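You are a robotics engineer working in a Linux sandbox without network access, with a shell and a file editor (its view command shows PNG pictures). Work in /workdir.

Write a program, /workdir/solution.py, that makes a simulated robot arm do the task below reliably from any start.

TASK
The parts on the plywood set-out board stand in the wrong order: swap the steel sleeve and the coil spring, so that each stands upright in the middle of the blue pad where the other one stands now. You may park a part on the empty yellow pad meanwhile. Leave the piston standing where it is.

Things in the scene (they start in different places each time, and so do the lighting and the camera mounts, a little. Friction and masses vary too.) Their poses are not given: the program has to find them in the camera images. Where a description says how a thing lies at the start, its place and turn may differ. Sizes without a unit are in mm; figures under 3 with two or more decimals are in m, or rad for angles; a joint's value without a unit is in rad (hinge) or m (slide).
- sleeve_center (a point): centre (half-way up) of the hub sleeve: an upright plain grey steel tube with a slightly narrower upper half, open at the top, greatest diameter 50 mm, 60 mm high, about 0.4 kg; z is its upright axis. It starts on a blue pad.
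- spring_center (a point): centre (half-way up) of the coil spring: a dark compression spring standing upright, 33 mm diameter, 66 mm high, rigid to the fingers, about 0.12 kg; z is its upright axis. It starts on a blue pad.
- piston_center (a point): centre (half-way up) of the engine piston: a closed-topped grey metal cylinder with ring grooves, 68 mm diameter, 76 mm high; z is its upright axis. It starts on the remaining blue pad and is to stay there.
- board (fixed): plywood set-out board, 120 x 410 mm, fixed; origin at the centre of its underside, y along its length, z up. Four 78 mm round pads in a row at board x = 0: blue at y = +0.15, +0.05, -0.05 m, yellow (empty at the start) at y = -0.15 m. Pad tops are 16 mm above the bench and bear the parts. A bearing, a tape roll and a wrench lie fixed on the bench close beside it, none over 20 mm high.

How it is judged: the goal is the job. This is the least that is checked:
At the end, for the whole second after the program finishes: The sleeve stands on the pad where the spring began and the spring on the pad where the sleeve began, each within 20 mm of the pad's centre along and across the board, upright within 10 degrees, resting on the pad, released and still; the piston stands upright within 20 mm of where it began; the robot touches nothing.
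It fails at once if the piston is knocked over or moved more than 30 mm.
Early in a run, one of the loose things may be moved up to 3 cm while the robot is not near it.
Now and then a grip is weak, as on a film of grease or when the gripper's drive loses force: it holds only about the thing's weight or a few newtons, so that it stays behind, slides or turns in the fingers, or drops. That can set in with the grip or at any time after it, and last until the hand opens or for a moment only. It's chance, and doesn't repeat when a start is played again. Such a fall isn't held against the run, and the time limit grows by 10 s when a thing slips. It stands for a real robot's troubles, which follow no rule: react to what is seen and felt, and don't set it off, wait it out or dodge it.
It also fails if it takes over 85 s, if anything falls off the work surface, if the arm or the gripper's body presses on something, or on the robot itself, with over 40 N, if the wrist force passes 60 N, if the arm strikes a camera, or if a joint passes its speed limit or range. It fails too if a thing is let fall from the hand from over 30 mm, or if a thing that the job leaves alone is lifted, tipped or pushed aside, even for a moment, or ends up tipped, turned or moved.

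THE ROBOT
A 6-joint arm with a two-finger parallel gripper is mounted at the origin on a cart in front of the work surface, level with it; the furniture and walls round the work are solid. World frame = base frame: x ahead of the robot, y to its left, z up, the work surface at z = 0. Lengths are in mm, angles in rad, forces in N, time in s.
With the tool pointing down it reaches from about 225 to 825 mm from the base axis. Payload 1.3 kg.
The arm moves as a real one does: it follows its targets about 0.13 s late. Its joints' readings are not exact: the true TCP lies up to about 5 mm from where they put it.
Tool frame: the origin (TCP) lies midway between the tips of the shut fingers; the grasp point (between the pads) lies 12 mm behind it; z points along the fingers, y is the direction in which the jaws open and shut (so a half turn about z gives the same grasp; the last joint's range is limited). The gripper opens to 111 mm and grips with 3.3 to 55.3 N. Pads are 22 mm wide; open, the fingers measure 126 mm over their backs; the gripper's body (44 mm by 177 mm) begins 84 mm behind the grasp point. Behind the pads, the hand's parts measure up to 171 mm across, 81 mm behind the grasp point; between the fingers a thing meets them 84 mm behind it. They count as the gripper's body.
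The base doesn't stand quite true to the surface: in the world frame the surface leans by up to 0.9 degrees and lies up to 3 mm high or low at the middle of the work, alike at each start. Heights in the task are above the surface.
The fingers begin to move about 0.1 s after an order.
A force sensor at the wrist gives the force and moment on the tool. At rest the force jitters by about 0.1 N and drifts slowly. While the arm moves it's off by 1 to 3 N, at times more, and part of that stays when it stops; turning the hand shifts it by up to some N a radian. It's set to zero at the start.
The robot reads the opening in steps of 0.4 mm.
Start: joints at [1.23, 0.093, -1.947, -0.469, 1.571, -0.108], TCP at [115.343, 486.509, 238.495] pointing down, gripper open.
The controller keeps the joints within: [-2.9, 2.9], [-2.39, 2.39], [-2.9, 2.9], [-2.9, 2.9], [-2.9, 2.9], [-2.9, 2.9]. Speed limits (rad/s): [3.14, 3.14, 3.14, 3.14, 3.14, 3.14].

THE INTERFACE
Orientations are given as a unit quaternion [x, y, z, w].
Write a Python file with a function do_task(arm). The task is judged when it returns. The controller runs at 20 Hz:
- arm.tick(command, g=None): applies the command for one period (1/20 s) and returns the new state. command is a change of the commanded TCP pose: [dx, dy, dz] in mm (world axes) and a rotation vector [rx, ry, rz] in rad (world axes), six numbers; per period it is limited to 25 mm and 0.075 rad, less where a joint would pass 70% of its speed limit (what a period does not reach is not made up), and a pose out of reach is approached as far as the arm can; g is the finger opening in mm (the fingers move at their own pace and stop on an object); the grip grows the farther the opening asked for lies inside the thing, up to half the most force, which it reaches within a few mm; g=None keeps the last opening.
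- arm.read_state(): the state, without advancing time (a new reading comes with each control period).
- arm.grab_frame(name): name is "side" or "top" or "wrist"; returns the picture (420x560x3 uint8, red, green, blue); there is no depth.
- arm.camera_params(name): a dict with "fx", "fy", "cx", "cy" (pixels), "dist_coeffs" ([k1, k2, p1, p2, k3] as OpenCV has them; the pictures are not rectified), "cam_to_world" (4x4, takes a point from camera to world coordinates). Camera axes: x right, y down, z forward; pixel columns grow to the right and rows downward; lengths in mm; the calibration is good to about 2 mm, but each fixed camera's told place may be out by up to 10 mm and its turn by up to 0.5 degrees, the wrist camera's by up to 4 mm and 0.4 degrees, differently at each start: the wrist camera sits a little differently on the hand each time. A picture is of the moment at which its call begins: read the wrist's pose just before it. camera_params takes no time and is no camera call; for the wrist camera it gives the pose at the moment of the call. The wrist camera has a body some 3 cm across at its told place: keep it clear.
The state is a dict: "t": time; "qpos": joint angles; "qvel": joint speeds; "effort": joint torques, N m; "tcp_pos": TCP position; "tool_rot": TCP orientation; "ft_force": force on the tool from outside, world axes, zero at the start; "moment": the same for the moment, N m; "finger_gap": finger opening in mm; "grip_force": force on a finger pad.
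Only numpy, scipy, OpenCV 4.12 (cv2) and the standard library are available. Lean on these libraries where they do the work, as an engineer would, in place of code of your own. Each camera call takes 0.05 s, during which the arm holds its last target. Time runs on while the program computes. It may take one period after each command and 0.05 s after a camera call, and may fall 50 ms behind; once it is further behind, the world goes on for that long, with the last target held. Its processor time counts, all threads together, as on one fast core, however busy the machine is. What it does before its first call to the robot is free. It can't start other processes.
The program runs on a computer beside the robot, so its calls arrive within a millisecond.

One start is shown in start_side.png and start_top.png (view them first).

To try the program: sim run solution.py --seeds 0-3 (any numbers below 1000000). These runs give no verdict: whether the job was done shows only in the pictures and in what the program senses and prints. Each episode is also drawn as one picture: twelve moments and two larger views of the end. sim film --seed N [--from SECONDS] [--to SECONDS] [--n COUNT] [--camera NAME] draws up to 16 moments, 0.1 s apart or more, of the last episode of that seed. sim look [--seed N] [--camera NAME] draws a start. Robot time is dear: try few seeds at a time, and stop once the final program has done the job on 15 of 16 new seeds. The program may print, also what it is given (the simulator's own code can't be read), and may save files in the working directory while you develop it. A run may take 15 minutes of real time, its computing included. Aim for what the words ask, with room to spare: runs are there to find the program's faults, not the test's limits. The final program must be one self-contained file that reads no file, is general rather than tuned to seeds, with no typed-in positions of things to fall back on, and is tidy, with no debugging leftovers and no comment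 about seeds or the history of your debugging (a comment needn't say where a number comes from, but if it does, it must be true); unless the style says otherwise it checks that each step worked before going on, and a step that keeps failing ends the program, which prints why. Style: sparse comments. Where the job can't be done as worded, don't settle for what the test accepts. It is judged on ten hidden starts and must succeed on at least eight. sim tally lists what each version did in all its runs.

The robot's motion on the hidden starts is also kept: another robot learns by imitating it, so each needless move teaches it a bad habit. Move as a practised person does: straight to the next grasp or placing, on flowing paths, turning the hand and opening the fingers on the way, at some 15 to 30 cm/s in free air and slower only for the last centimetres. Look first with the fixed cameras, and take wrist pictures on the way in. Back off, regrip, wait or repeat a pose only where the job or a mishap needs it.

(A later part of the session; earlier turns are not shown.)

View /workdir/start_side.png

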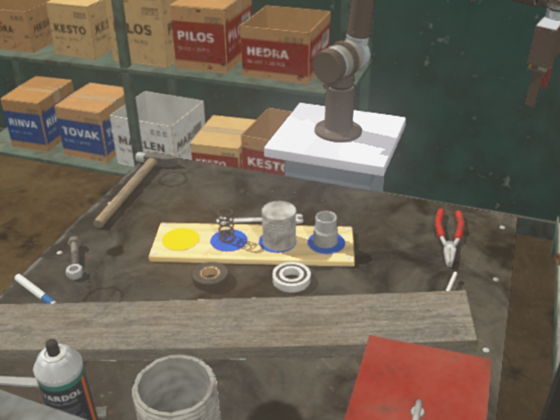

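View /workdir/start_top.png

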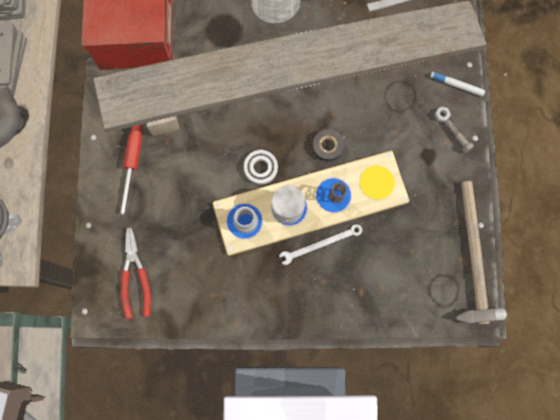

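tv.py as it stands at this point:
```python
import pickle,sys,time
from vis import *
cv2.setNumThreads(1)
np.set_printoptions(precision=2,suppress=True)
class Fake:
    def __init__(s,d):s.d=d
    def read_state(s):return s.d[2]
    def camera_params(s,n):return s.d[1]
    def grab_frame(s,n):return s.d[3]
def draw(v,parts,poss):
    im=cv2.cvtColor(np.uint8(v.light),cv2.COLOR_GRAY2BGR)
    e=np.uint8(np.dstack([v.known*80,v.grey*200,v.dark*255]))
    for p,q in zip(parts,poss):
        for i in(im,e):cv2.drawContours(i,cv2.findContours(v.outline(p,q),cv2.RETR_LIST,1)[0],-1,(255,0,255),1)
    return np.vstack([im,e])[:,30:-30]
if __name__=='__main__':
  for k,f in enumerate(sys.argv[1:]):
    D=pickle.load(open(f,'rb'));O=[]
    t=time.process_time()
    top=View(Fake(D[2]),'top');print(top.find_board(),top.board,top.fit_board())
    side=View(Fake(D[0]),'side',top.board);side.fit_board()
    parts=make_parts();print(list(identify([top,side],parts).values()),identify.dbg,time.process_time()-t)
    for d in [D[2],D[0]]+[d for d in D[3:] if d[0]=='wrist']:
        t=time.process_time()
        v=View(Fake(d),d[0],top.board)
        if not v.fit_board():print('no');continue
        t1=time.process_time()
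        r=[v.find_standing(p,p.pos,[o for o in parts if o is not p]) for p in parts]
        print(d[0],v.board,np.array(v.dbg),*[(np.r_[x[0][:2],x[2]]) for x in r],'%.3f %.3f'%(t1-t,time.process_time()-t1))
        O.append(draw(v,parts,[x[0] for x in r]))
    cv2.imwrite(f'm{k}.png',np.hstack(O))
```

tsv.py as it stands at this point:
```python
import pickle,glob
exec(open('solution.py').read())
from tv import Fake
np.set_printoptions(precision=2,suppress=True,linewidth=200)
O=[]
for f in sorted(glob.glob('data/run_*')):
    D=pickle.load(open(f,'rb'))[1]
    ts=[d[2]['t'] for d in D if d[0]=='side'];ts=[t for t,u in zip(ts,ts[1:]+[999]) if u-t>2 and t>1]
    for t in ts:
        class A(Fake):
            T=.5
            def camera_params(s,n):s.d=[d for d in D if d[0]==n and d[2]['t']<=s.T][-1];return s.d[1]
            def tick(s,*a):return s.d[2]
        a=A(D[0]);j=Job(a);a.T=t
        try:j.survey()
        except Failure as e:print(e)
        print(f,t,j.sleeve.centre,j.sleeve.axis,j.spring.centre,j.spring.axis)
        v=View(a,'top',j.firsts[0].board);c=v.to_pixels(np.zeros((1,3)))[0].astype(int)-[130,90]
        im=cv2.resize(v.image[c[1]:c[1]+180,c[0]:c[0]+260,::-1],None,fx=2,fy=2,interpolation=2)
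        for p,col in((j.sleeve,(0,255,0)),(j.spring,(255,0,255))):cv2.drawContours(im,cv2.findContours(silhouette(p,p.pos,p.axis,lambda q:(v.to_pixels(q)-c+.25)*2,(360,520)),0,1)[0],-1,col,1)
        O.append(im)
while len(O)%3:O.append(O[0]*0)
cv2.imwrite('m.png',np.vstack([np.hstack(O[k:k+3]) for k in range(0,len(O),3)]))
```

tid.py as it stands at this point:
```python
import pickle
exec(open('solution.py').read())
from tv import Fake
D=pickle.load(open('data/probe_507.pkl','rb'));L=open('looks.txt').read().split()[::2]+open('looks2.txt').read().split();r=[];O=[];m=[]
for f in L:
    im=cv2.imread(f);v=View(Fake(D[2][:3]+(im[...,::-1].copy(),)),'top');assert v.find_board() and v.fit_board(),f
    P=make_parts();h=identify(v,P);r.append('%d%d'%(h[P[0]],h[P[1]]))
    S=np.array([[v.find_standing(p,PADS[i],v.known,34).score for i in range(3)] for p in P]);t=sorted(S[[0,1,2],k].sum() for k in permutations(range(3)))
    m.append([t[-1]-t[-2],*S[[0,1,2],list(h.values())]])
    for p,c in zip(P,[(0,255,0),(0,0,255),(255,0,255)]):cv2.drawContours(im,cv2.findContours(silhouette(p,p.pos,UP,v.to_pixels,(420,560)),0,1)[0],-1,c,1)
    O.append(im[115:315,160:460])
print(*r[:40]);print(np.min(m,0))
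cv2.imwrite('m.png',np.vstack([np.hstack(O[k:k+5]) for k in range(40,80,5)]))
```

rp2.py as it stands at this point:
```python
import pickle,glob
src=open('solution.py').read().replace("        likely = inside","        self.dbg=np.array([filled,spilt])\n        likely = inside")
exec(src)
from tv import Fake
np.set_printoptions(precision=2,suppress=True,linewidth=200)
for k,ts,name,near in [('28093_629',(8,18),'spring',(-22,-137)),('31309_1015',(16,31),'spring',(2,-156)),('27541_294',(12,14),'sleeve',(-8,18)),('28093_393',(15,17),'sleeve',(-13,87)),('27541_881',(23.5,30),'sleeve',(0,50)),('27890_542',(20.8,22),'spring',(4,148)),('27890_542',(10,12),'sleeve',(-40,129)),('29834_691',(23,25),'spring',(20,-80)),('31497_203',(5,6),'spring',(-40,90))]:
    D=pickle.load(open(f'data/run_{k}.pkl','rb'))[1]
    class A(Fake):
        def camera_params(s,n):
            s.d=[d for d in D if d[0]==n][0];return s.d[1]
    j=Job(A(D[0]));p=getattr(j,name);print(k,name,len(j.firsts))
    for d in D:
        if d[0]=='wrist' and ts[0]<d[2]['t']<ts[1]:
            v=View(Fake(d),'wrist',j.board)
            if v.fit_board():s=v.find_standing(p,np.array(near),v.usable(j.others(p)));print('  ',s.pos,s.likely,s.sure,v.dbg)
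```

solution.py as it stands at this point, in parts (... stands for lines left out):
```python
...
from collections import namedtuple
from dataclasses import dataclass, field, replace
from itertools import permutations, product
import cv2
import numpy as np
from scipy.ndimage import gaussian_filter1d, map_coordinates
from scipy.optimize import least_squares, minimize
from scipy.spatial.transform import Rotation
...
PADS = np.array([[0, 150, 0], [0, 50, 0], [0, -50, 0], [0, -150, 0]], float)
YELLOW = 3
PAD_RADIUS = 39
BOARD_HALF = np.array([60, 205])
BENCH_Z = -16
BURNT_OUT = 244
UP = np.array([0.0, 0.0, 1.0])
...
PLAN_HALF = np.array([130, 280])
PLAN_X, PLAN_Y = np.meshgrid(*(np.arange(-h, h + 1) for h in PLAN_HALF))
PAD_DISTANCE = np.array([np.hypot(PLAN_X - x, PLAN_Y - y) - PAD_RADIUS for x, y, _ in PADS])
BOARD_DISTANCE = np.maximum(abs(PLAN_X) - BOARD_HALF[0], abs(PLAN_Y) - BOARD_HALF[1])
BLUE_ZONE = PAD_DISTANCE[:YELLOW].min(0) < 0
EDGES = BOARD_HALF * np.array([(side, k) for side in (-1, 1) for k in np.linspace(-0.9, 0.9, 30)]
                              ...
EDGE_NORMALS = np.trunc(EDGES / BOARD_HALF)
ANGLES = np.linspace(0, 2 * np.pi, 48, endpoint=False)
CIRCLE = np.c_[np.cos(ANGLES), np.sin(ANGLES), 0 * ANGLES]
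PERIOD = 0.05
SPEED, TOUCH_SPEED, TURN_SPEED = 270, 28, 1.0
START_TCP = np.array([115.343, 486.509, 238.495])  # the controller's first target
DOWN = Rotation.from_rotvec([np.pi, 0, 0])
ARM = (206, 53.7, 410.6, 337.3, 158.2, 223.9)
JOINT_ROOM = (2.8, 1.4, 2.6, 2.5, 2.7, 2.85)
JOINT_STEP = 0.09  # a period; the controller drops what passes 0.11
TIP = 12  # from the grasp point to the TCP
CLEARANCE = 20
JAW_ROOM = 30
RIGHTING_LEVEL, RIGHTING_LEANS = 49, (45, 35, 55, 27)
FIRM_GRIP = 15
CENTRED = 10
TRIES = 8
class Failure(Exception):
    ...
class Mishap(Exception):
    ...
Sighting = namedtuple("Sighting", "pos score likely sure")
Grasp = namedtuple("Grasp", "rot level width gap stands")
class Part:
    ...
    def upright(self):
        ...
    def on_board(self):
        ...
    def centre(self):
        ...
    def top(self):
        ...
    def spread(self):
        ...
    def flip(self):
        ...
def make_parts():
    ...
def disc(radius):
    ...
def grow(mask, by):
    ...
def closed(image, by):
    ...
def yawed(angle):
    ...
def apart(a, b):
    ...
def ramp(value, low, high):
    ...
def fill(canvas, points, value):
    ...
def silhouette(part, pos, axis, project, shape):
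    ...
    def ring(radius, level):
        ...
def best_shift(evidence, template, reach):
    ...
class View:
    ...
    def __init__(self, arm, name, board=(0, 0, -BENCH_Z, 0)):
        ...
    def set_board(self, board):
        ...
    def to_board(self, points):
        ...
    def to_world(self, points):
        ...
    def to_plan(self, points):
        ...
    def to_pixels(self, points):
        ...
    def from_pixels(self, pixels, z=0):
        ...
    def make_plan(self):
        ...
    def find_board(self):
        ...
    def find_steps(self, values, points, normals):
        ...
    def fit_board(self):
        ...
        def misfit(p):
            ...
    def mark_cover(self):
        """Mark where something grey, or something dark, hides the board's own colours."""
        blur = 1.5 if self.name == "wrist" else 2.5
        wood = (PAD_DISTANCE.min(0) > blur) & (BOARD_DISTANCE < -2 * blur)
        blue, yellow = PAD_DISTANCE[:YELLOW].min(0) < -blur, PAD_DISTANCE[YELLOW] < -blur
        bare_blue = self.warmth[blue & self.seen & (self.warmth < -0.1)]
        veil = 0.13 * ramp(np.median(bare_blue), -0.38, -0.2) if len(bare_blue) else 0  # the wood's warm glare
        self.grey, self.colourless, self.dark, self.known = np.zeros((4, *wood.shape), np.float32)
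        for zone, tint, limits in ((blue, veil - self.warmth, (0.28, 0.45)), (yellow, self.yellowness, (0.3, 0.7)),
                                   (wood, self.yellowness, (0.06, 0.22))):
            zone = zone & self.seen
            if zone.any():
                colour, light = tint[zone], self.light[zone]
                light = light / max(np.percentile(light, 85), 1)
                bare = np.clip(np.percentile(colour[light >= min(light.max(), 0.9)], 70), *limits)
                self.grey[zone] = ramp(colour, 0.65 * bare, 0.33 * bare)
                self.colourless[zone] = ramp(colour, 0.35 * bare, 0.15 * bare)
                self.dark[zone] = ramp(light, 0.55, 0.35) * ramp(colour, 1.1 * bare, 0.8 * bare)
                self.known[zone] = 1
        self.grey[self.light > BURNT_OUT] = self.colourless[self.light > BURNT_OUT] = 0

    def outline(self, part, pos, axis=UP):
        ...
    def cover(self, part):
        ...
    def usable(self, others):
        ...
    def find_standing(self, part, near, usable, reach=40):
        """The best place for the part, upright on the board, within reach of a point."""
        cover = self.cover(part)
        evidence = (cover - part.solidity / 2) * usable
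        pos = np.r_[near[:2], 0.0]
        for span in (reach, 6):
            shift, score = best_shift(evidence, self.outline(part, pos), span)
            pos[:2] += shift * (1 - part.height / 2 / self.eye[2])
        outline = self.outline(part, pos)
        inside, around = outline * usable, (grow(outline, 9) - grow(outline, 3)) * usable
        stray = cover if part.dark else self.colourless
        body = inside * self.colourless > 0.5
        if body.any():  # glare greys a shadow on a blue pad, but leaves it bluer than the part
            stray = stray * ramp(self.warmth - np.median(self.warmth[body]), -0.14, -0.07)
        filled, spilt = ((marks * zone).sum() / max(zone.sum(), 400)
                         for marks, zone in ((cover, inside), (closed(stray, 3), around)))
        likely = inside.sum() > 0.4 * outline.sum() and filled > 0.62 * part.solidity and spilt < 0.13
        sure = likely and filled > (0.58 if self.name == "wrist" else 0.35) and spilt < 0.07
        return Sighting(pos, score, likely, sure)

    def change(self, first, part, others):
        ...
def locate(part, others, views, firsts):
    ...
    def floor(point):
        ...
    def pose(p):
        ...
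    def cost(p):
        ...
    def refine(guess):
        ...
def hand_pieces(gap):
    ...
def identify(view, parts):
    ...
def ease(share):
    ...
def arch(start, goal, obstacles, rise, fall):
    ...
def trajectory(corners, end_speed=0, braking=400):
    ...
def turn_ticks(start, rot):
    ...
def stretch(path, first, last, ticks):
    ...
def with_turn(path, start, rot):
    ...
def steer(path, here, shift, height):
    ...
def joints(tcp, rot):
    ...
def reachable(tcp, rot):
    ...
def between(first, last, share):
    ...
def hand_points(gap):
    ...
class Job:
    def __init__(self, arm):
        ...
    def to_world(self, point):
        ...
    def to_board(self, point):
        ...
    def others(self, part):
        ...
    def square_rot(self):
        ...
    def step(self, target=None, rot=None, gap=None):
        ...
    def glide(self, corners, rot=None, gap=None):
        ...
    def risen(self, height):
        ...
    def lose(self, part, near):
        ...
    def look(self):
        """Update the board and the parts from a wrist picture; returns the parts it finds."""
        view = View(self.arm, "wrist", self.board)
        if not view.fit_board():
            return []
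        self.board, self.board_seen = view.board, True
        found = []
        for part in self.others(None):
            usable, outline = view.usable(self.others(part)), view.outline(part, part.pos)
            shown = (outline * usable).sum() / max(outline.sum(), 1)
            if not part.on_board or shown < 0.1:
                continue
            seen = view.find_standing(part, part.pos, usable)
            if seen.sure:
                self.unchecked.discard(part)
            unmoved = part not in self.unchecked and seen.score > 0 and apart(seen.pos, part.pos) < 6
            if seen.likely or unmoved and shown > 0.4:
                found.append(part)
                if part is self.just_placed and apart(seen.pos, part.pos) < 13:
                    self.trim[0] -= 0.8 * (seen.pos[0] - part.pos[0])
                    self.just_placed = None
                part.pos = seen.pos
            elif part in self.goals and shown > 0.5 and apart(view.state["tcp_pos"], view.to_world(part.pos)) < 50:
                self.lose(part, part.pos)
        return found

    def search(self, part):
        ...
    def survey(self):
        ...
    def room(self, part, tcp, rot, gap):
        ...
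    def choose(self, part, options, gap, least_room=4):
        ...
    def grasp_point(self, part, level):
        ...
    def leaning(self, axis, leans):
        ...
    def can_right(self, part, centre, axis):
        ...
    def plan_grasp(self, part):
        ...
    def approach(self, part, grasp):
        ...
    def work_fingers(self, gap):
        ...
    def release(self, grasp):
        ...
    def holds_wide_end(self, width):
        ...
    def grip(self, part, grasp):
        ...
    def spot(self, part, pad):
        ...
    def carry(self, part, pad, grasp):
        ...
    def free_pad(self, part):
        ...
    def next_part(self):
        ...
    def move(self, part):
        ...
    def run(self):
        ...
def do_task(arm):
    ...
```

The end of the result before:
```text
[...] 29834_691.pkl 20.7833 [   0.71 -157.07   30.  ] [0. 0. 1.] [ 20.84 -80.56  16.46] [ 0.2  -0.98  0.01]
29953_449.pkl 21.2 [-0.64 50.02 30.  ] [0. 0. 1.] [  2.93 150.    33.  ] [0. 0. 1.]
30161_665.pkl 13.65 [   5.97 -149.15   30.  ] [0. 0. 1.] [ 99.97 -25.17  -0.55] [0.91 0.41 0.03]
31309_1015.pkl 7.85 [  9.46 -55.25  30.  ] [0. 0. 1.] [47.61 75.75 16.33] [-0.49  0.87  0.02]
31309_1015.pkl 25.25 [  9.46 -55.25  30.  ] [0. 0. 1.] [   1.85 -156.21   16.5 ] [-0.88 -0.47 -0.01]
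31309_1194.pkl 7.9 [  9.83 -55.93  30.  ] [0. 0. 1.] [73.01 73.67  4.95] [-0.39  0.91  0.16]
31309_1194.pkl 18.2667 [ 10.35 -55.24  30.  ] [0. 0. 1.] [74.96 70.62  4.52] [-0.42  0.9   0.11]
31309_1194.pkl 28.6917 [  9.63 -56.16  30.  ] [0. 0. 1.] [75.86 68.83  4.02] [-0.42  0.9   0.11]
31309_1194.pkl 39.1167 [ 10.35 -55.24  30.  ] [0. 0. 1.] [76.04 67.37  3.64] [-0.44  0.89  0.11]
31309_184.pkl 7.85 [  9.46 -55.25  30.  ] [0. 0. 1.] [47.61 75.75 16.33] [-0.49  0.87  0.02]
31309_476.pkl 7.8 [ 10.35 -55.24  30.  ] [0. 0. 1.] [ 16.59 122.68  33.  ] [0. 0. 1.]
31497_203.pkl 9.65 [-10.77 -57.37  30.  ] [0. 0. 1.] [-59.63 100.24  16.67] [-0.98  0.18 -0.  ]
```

```bash
cd /workdir; cat > v3.py <<'E'
import pickle
exec(open('solution.py').read())
from tv import Fake
T,D=pickle.load(open('data/run_28911_67.pkl','rb'))
class A(Fake):
    def camera_params(s,n):s.d=[d for d in D if d[0]==n][0];return s.d[1]
j=Job(A(D[0]));O=[]
for d in D[-2:]:
    v=View(Fake(d),'wrist',j.board);v.fit_board();p=j.sleeve;s=v.find_standing(p,p.pos,v.usable(j.others(p)));print(v.board,s,p.pos);r=[]
    for m in(v.light/255,v.warmth*1.5+.5,v.yellowness*3+.3,v.grey,v.colourless):
        i=cv2.cvtColor(np.uint8(np.clip(m,0,1)*255),8);cv2.drawContours(i,cv2.findContours(v.outline(p,s.pos),1,1)[0],-1,(255,0,255),1);r.append(cv2.resize(i[370:490,70:190],None,fx=3,fy=3,interpolation=0))
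    O.append(np.hstack(r));print(v.warmth[440,85:135:3].round(2),v.warmth[390:470:4,128].round(2))
cv2.imwrite('m.png',np.vstack(O))
E
python3 v3.py
```

View /workdir/m.png

```text
[ 495.49 -101.81   12.03    0.29] Sighting(pos=array([ -2.75, 156.57,   0.  ]), score=1446.1651611328125, likely=np.True_, sure=np.False_) [ -0.98 153.91   0.  ]
[ 0.26  0.26  0.25 -0.15 -0.11 -0.08  0.05  0.13  0.12  0.12  0.13  0.12
  0.11  0.11  0.11  0.1   0.09] [ 0.11  0.12  0.13  0.13  0.13  0.13  0.13  0.    0.    0.    0.    0.07
  0.1   0.1   0.1   0.09  0.12  0.15 -0.17 -0.15]
[ 495.46 -101.39   12.11    0.29] Sighting(pos=array([ -1.88, 157.5 ,   0.  ]), score=1214.696533203125, likely=np.False_, sure=np.False_) [ -0.98 153.91   0.  ]
[ 0.26  0.25  0.24 -0.15 -0.1  -0.07  0.09  0.13  0.14  0.14  0.13  0.13
  0.11  0.1   0.1   0.11  0.11] [ 0.11  0.13  0.14  0.14  0.14  0.14  0.15  0.03  0.03  0.02  0.02  0.02
  0.08  0.12  0.12  0.1   0.13  0.14 -0.15 -0.15]
```

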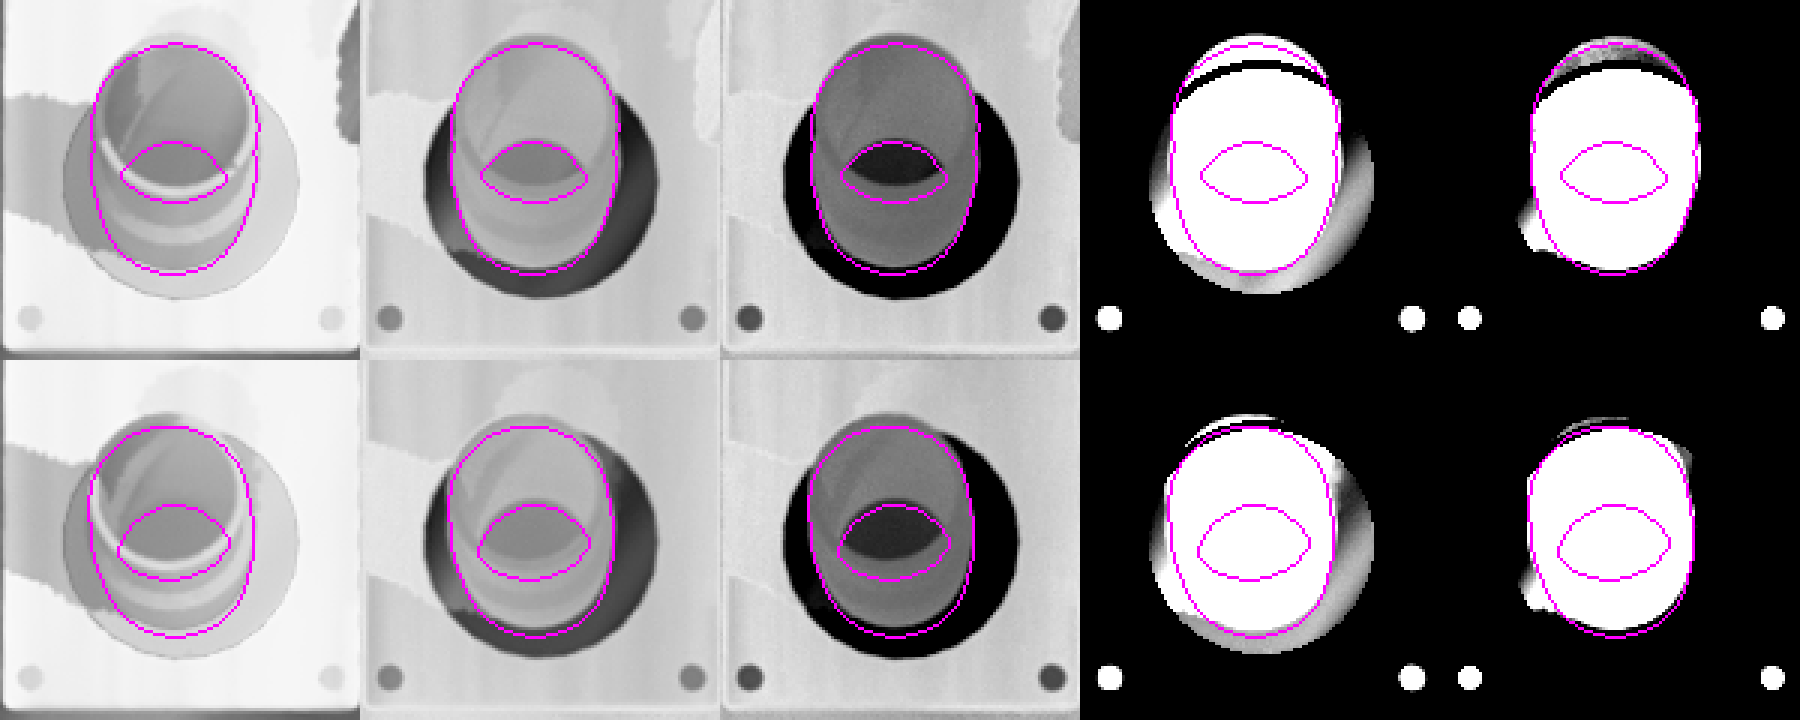

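```bash
cd /workdir; python3 - <<'E'
s=open('solution.py').read()
def rep(a,b):
    global s
    assert s.count(a)==1,(a,s.count(a))
    s=s.replace(a,b)
i=s.index("        bare_blue =");j=s.index("        self.grey, self.colourless, self.dark")
s=s[:i]+'''        blueness = -self.warmth
        for pad in PAD_DISTANCE[:YELLOW] < 0:  # make up for the wood's warm glare
            showing = blueness[pad & self.seen & (blueness > 0.1)]
            blueness[pad] += 0.13 * ramp(np.median(showing), 0.38, 0.2) if len(showing) else 0
'''+s[j:]
rep("veil - self.warmth","blueness")
rep('''        outline = self.outline(part, pos)
        inside, around = outline * usable, (grow(outline, 9) - grow(outline, 3)) * usable''','''        outline, whole = self.outline(part, pos), self.outline(replace(part, bore=0), pos)
        inside, around = outline * usable, (grow(whole, 9) - grow(whole, 3)) * usable''')
rep('''            unmoved = part not in self.unchecked and seen.score > 0 and apart(seen.pos, part.pos) < 6
            if seen.likely or unmoved and shown > 0.4:
''','''            below = apart(view.state["tcp_pos"], view.to_world(part.pos)) < 50
            stood = part not in self.unchecked and seen.score > 0 and shown > 0.4
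            if seen.sure or seen.likely and below or (seen.likely or stood) and apart(seen.pos, part.pos) < 6:
''')
rep('''shown > 0.5 and apart(view.state["tcp_pos"], view.to_world(part.pos)) < 50:''','shown > 0.5 and below:')
open('solution.py','w').write(s)
E
python3 ev.py solution.py > a.txt & python3 ev.py solution.py .4 > b.txt & python3 tsv.py > c.txt & python3 tid.py; wait; cat a.txt; echo BLOOM; cat b.txt; grep -c "33.  \] \[0. 0. 1.\]$" c.txt; grep -c nowhere c.txt; python3 rp2.py | grep -A4 spring; sim run solution.py --seeds 301
```

```text
12 20 02 01 12 10 02 20 20 02 12 21 10 20 01 12 20 02 21 20 01 21 12 21 10 01 20 10 02 12 10 20 01 01 21 02 01 02 01 10
[ 698.09  365.06  147.35 1732.6 ]
no 28911_67 2.2
28911_67 2.4 sleeve [0.98 0.   0.95]
28911_67 2.55 sleeve [0.99 0.   0.94]
28911_67 3.3 sleeve [0.99 0.   0.95]
no 29953_449 2.65
no 30187_379 2.1
sleeve 96 [[0.86 0.92 0.97 0.99 0.99]
 [0.   0.   0.   0.   0.01]
 [0.   0.   0.   0.   0.  ]] [96. 96.]
spring 70 [[0.44 0.56 0.85 0.93 0.97]
 [0.   0.   0.   0.01 0.05]
 [0.   0.   0.   0.   0.  ]] [70. 65.]
BLOOM
no 28911_67 2.2
28911_67 2.4 sleeve [0.82 0.   0.95]
28911_67 2.55 sleeve [0.92 0.   0.94]
28911_67 3.3 sleeve [0.91 0.   0.96]
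no 29953_449 2.65
no 29953_449 7.35
no 30187_379 2.1
31390_282 6.6 sleeve [0.57 0.   0.87]
sleeve 95 [[0.57 0.78 0.93 0.97 0.99]
 [0.   0.   0.   0.   0.01]
 [0.   0.   0.87 1.98 2.82]] [94. 94.]
spring 70 [[ 0.41  0.47  0.71  0.81  0.87]
 [ 0.    0.    0.    0.02  0.08]
 [ 0.    0.    0.87  3.18 15.94]] [70. 58.]
4
0
28093_629 spring 2
   [ -14.02 -142.32    0.  ] True False [0.54 0.07]
   [ -28.96 -129.17    0.  ] True False [0.53 0.02]
   [ -20.27 -130.08    0.  ] True False [0.51 0.01]
   [ -20.29 -143.85    0.  ] False False [0.48 0.33]
31309_1015 spring 2
   [  27.01 -147.93    0.  ] True False [0.41 0.07]
   [  29.52 -147.91    0.  ] True False [0.43 0.06]
   [  20.64 -165.76    0.  ] False False [0.6  0.21]
   [  15.92 -147.3     0.  ] True False [0.33 0.02]
--
27890_542 spring 2
   [  4.86 149.71   0.  ] False False [0.83 0.  ]
   [  4.89 150.67   0.  ] True True [0.92 0.  ]
27890_542 sleeve 2
   [-52.69 129.85   0.  ] True True [0.92 0.04]
--
29834_691 spring 2
   [ 12.14 -66.89   0.  ] True False [0.51 0.05]
   [ 16.52 -87.84   0.  ] False False [0.57 0.13]
   [ 24.33 -65.29   0.  ] True False [0.48 0.09]
31497_203 spring 2
   [-40.    74.93   0.  ] True False [0.42 0.  ]
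seed 301: ran (17.5 s)
  peaks (forces smoothed over 0.04 s; joint_speed as a share of its limit): {'wrist_N': 6.92, 'joint_speed': 0.34}
  printed:
    Done: the sleeve and the spring are swapped.
seed 301 drawn, picture: /workdir/pics/film_48_301.png
1 run
```

```bash
cd /workdir; sim run solution.py --seeds 400-407 > o1.txt; grep -v -E "printed|drawn" o1.txt; if ! grep -q Stopped o1.txt; then sim run solution.py --seeds 408-415 > o2.txt; grep -v -E "printed|drawn" o2.txt; fi
```

```text
seed 400: ran (17.45 s)
  peaks (forces smoothed over 0.04 s; joint_speed as a share of its limit): {'wrist_N': 6.72, 'joint_speed': 0.2}
    Done: the sleeve and the spring are swapped.
seed 401: ran (15.95 s)
  peaks (forces smoothed over 0.04 s; joint_speed as a share of its limit): {'wrist_N': 6.48, 'joint_speed': 0.3}
    Done: the sleeve and the spring are swapped.
seed 402: ran (16.11 s, 0.06 s of it while the program computed)
  peaks (forces smoothed over 0.04 s; joint_speed as a share of its limit): {'wrist_N': 7.19, 'joint_speed': 0.21}
    Done: the sleeve and the spring are swapped.
seed 403: ran (17.35 s)
  peaks (forces smoothed over 0.04 s; joint_speed as a share of its limit): {'wrist_N': 9.54, 'joint_speed': 0.3}
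    Done: the sleeve and the spring are swapped.
seed 404: ran (15.7 s)
  peaks (forces smoothed over 0.04 s; joint_speed as a share of its limit): {'wrist_N': 7.29, 'joint_speed': 0.26}
    Done: the sleeve and the spring are swapped.
seed 405: ran (15.95 s)
  peaks (forces smoothed over 0.04 s; joint_speed as a share of its limit): {'wrist_N': 7.19, 'joint_speed': 0.3}
    Done: the sleeve and the spring are swapped.
seed 406: ran (17.05 s)
  peaks (forces smoothed over 0.04 s; joint_speed as a share of its limit): {'wrist_N': 6.53, 'joint_speed': 0.26}
    Done: the sleeve and the spring are swapped.
seed 407: ran (15.55 s)
  peaks (forces smoothed over 0.04 s; joint_speed as a share of its limit): {'wrist_N': 5.54, 'joint_speed': 0.26}
    Done: the sleeve and the spring are swapped.
8 run
seed 408: ran (15.9 s)
  peaks (forces smoothed over 0.04 s; joint_speed as a share of its limit): {'wrist_N': 9.46, 'joint_speed': 0.24}
    Done: the sleeve and the spring are swapped.
seed 409: ran (17.55 s)
  peaks (forces smoothed over 0.04 s; joint_speed as a share of its limit): {'wrist_N': 6.36, 'joint_speed': 0.29}
    Done: the sleeve and the spring are swapped.
seed 410: ran (16.95 s)
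  peaks (forces smoothed over 0.04 s; joint_speed as a share of its limit): {'wrist_N': 6.82, 'joint_speed': 0.23}
    Done: the sleeve and the spring are swapped.
seed 411: ran (17.25 s, 0.05 s of it while the program computed)
  peaks (forces smoothed over 0.04 s; joint_speed as a share of its limit): {'wrist_N': 7.32, 'joint_speed': 0.29}
    Done: the sleeve and the spring are swapped.
seed 412: ran (15.75 s)
  peaks (forces smoothed over 0.04 s; joint_speed as a share of its limit): {'wrist_N': 5.89, 'joint_speed': 0.24}
    Done: the sleeve and the spring are swapped.
seed 413: ran (17.45 s)
  peaks (forces smoothed over 0.04 s; joint_speed as a share of its limit): {'wrist_N': 6.1, 'joint_speed': 0.22}
    Done: the sleeve and the spring are swapped.
seed 414: ran (17.55 s)
  peaks (forces smoothed over 0.04 s; joint_speed as a share of its limit): {'wrist_N': 5.75, 'joint_speed': 0.22}
    Done: the sleeve and the spring are swapped.
seed 415: ran (16.9 s, 0.05 s of it while the program computed)
  peaks (forces smoothed over 0.04 s; joint_speed as a share of its limit): {'wrist_N': 9.19, 'joint_speed': 0.28}
    Done: the sleeve and the spring are swapped.
8 run
```

```bash
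cd /workdir; python3 - <<'E'
import cv2,numpy as np,re
F=re.findall(r'picture: (\S+)',open('o1.txt').read()+open('o2.txt').read());O=[]
for f in F:
    i=cv2.imread(f);c=lambda a:cv2.resize(a[95:180,45:215],(400,200),interpolation=2)
    t=np.hstack([np.vstack([c(i[:225,:300]),c(i[450:675,900:])]),cv2.resize(i[675:1075,100:500],(400,400))])
    O.append(cv2.putText(t,f[-7:-4],(5,25),0,.8,(0,255,255),2))
for n in(0,1):cv2.imwrite(f'm{n}.png',np.vstack([np.hstack(O[k:k+2]) for k in range(8*n,8*n+8,2)]))
E
sim tally | tail -8; grep -nE "print|dbg|seed|open\(|#" solution.py; wc -l solution.py; awk 'length>120' solution.py; python3 -m pyflakes solution.py
```

View /workdir/m0.png

View /workdir/m1.png

```text
version 7, dev.py: 2 runs, on seeds 29-30; peak wrist force 16 N, highest fall 52 mm, largest shift of a thing to be left alone 14 mm
version 8, dev.py: 1 runs, on seeds 29; peak wrist force 7 N, highest fall 52 mm, largest shift of a thing to be left alone 0 mm
version 9, dev.py: 3 runs, on seeds 100-102; peak wrist force 8 N, highest fall 0 mm, largest shift of a thing to be left alone 0 mm
version 10, solution.py: 8 runs, on seeds 200-207; peak wrist force 14 N, highest fall 0 mm, largest shift of a thing to be left alone 0 mm
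version 11, dev.py: 1 runs, on seeds 206; peak wrist force 7 N, highest fall 0 mm, largest shift of a thing to be left alone 0 mm
version 12, solution.py: 9 runs, on seeds 206,300-307; peak wrist force 7 N, highest fall 0 mm, largest shift of a thing to be left alone 0 mm
version 13, dev.py: 1 runs, on seeds 301; peak wrist force 2 N, highest fall 0 mm, largest shift of a thing to be left alone 0 mm
version 14, solution.py as it stands: 17 runs, on seeds 301,400-415; peak wrist force 10 N, highest fall 0 mm, largest shift of a thing to be left alone 0 mm
12:# Board frame: origin mid-board at the height of the pad tops, y along the row.
21:# A plan is a picture warped onto the plane of the pads, at 1 mm a pixel.
35:START_TCP = np.array([115.343, 486.509, 238.495])  # the controller's first target
39:JOINT_STEP = 0.09  # a period; the controller drops what passes 0.11
40:TIP = 12  # from the grasp point to the TCP
70:    solidity: float = 1  # share of its outline that it hides
71:    pos: np.ndarray = None  # middle of the foot, board frame
279:        good &= EDGE_NORMALS @ self.eye[:2] < reaches + 0.08 * self.eye[2]  # its side face is hidden
288:                         z / 8, yaw * 30, np.tile(p[4:], 3)]  # p[4:] is the wood's glare past its edges
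306:        for pad in PAD_DISTANCE[:YELLOW] < 0:  # make up for the wood's warm glare
348:        if body.any():  # glare greys a shadow on a blue pad, but leaves it bluer than the part
390:    if part.dark and clearest.sure:  # only a standing spring shows a solid ring from above
592:        self.trim = np.zeros(3)  # from where the wrist camera sees things to where the hand meets them
688:        self.sleeve.lost = self.spring.lost = True  # the one may have struck the other
697:            # The spring's ends look alike; it most likely toppled away from its foot.
742:            # Where there is no room to right the part, it is first laid down in the open.
848:        # A part not yet visited may have shifted since it was seen.
920:                print(f"Trying again: {mishap}.")
927:        print("Done: the sleeve and the spring are swapped.")
929:        print(f"Stopped: {failure}.")
929 solution.py
```

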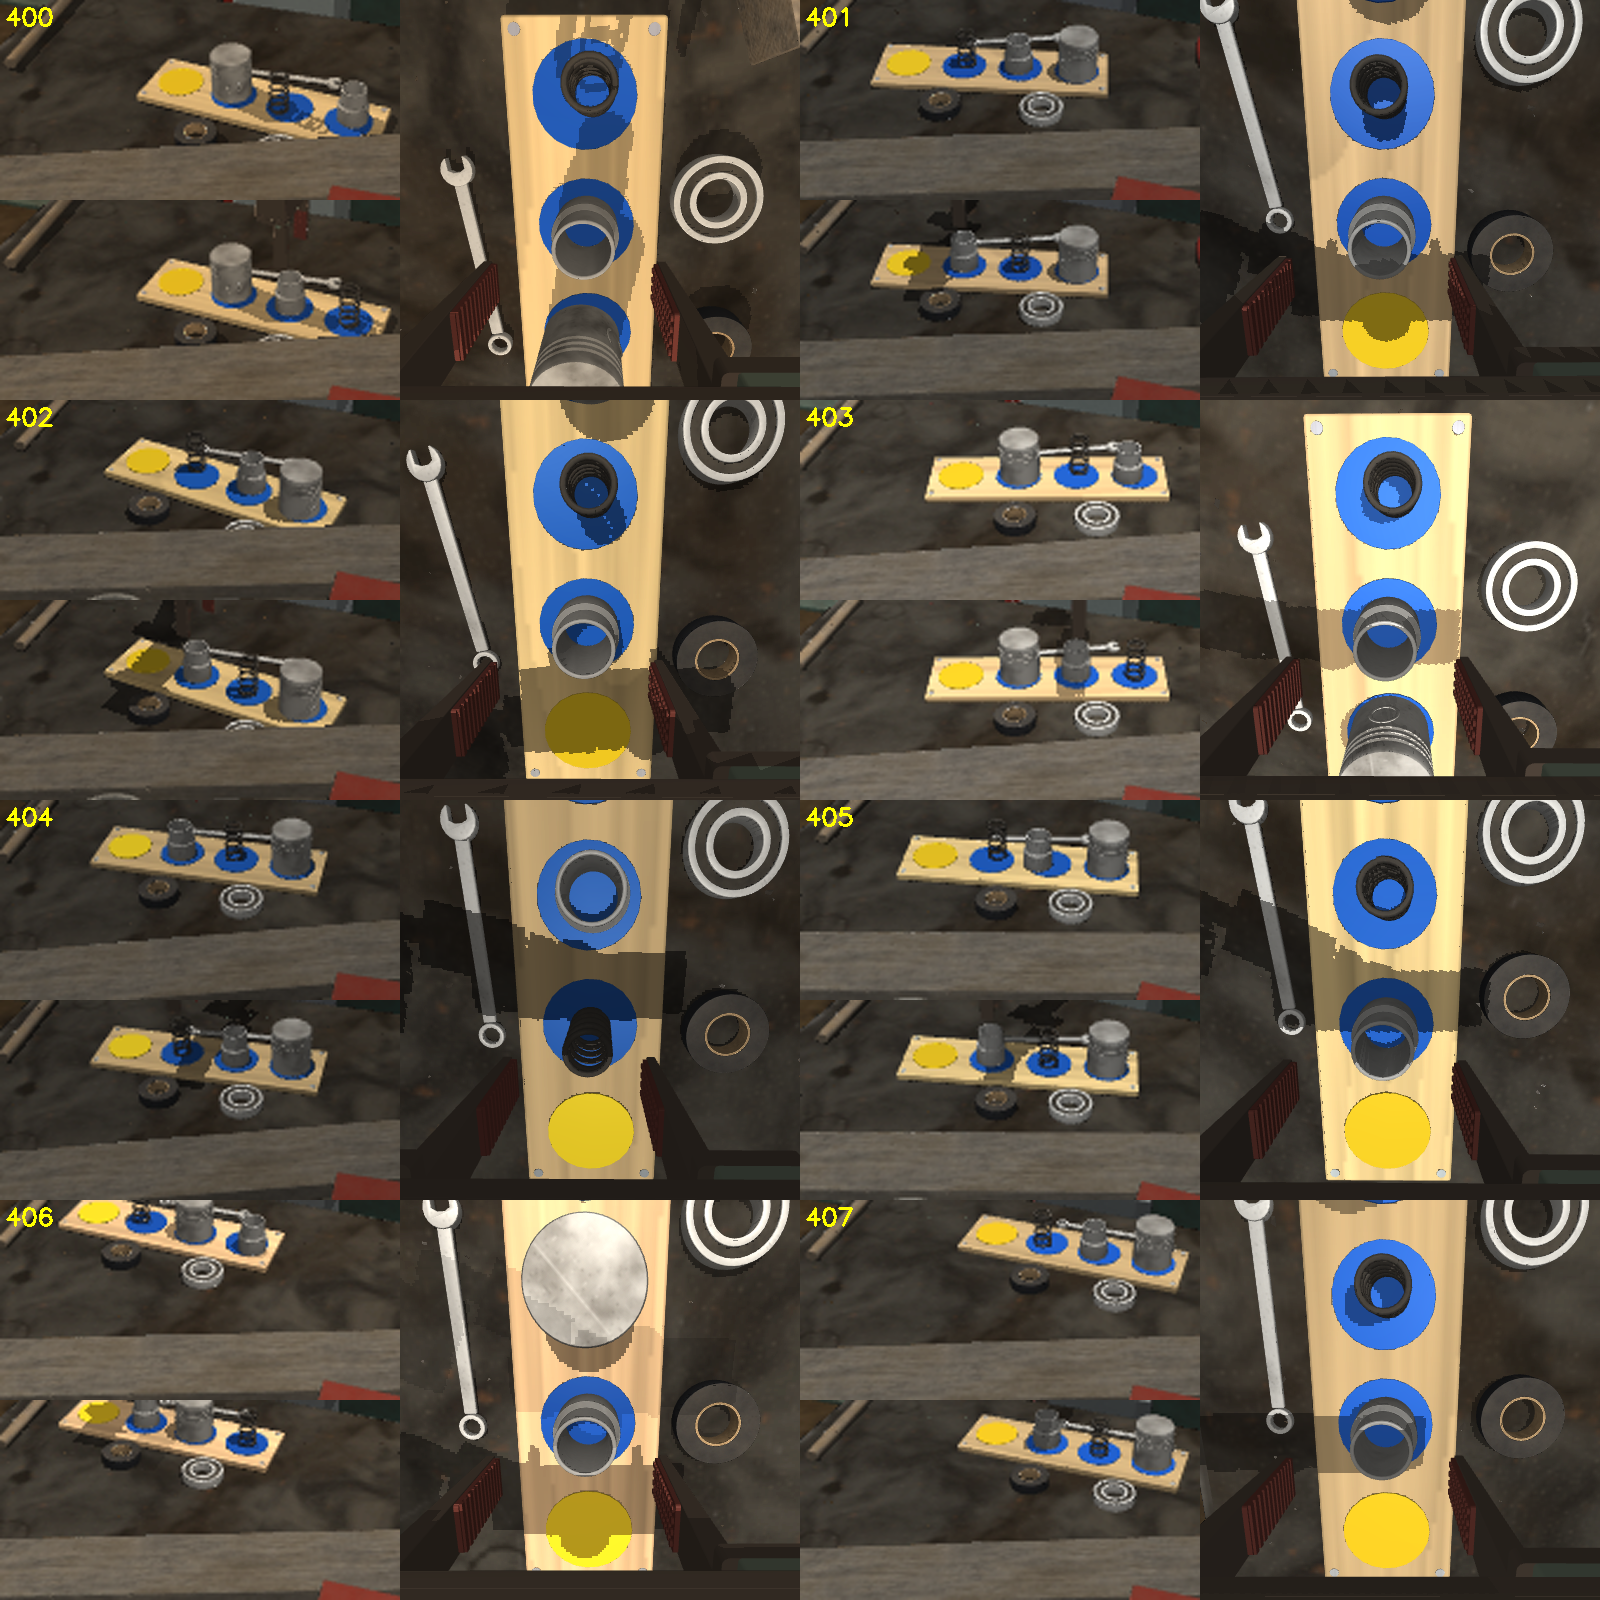

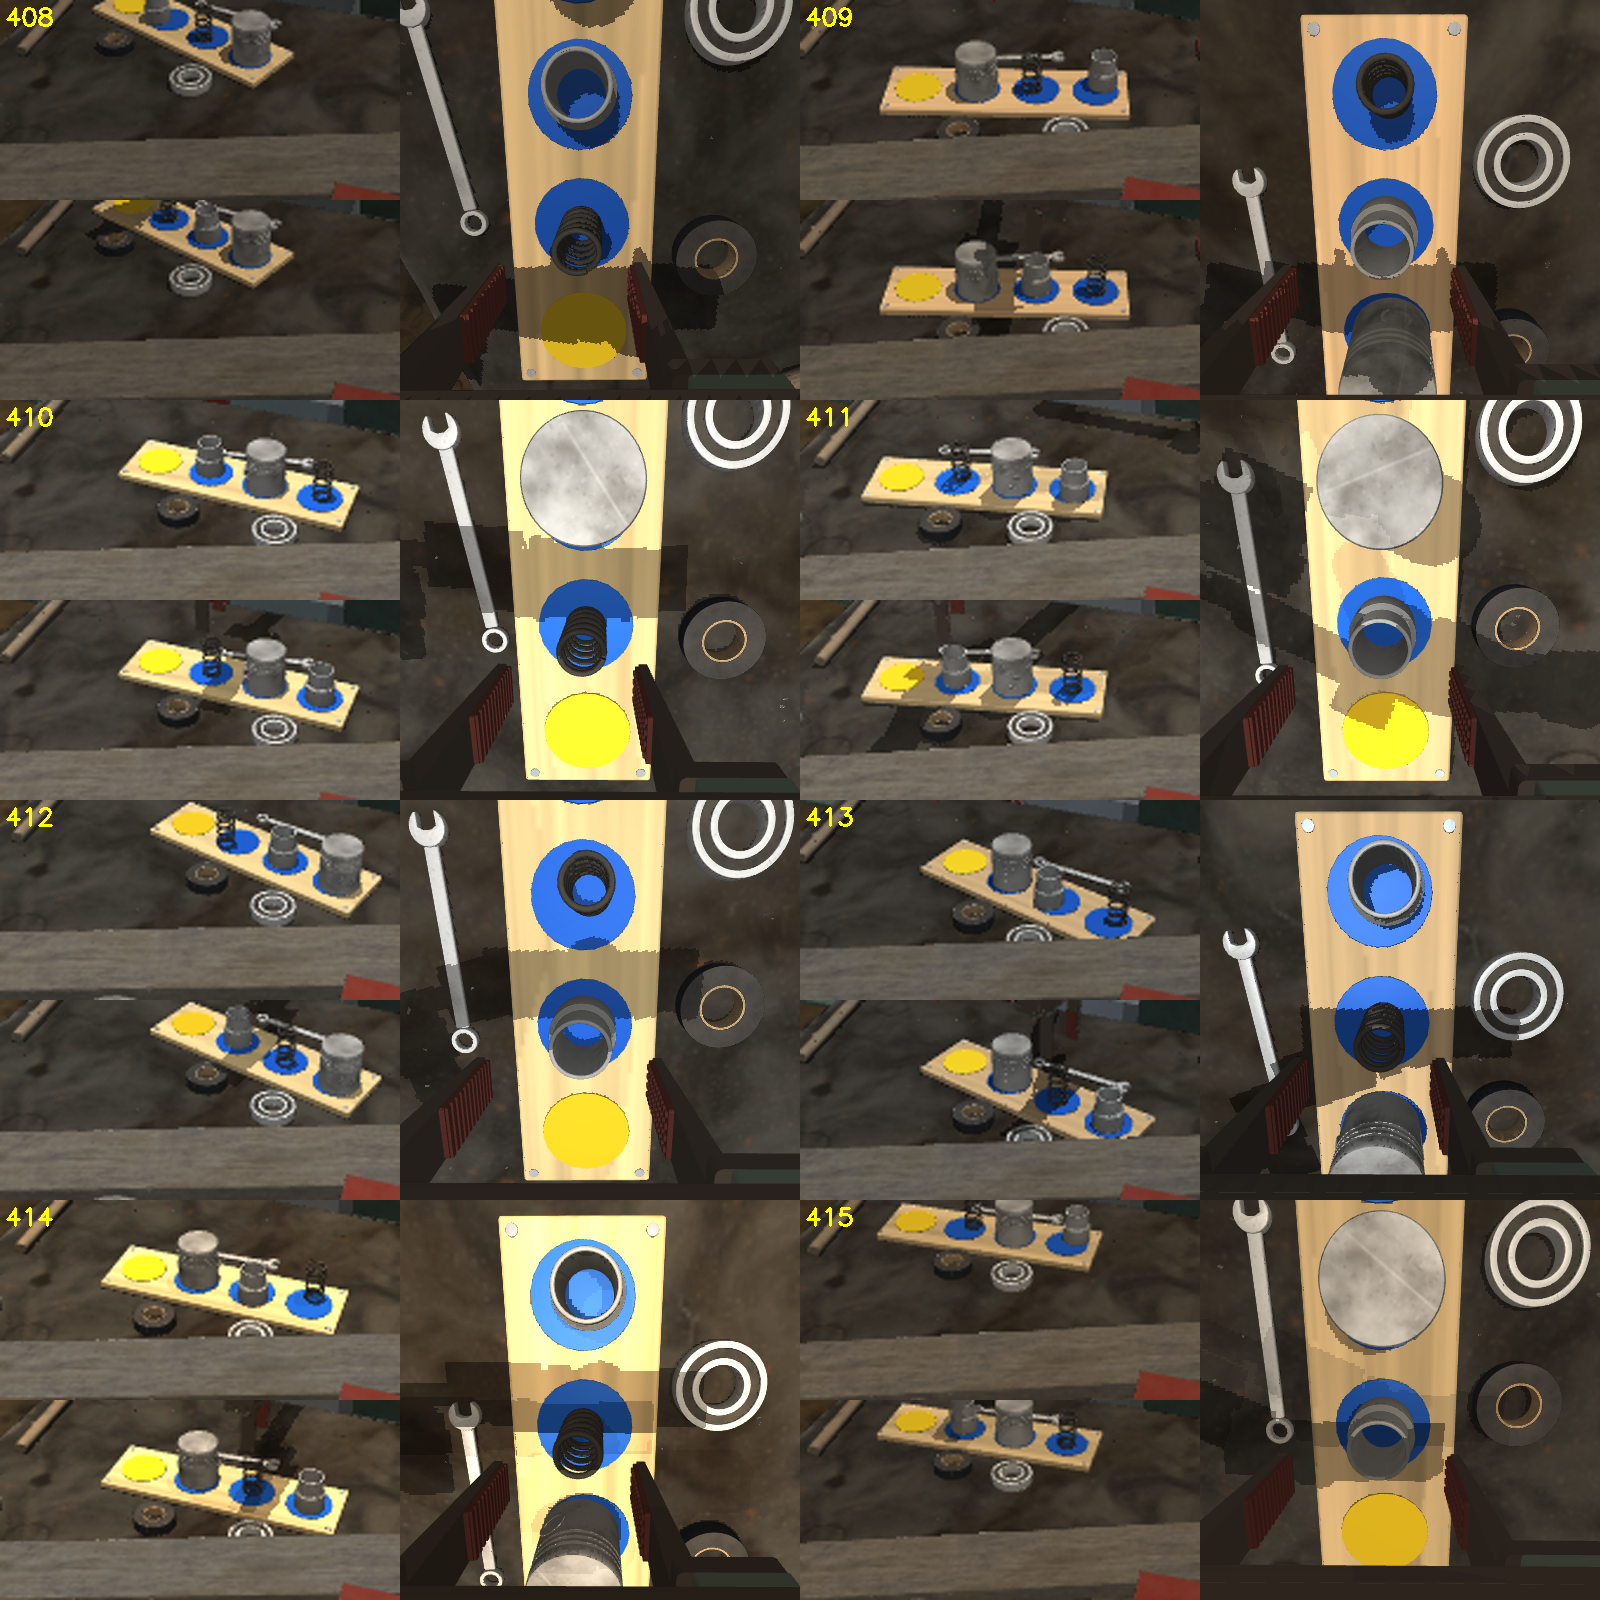

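```bash
cd /workdir; sim tally
```

```text
versions 1-2: 5 runs
version 3, dev.py: 4 runs, on seeds 15,25,33,44; peak wrist force 7 N, highest fall 24 mm, largest shift of a thing to be left alone 0 mm
version 4, dev.py: 4 runs, on seeds 44-47; peak wrist force 11 N, highest fall 45 mm, largest shift of a thing to be left alone 0 mm
version 5, dev.py: 5 runs, on seeds 27-31; peak wrist force 17 N, highest fall 55 mm, largest shift of a thing to be left alone 4 mm
version 6, dev.py: 4 runs, on seeds 28-31; peak wrist force 53 N, highest fall 53 mm, largest shift of a thing to be left alone 17 mm
version 7, dev.py: 2 runs, on seeds 29-30; peak wrist force 16 N, highest fall 52 mm, largest shift of a thing to be left alone 14 mm
version 8, dev.py: 1 runs, on seeds 29; peak wrist force 7 N, highest fall 52 mm, largest shift of a thing to be left alone 0 mm
version 9, dev.py: 3 runs, on seeds 100-102; peak wrist force 8 N, highest fall 0 mm, largest shift of a thing to be left alone 0 mm
version 10, solution.py: 8 runs, on seeds 200-207; peak wrist force 14 N, highest fall 0 mm, largest shift of a thing to be left alone 0 mm
version 11, dev.py: 1 runs, on seeds 206; peak wrist force 7 N, highest fall 0 mm, largest shift of a thing to be left alone 0 mm
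version 12, solution.py: 9 runs, on seeds 206,300-307; peak wrist force 7 N, highest fall 0 mm, largest shift of a thing to be left alone 0 mm
version 13, dev.py: 1 runs, on seeds 301; peak wrist force 2 N, highest fall 0 mm, largest shift of a thing to be left alone 0 mm
version 14, solution.py as it stands: 17 runs, on seeds 301,400-415; peak wrist force 10 N, highest fall 0 mm, largest shift of a thing to be left alone 0 mm
```

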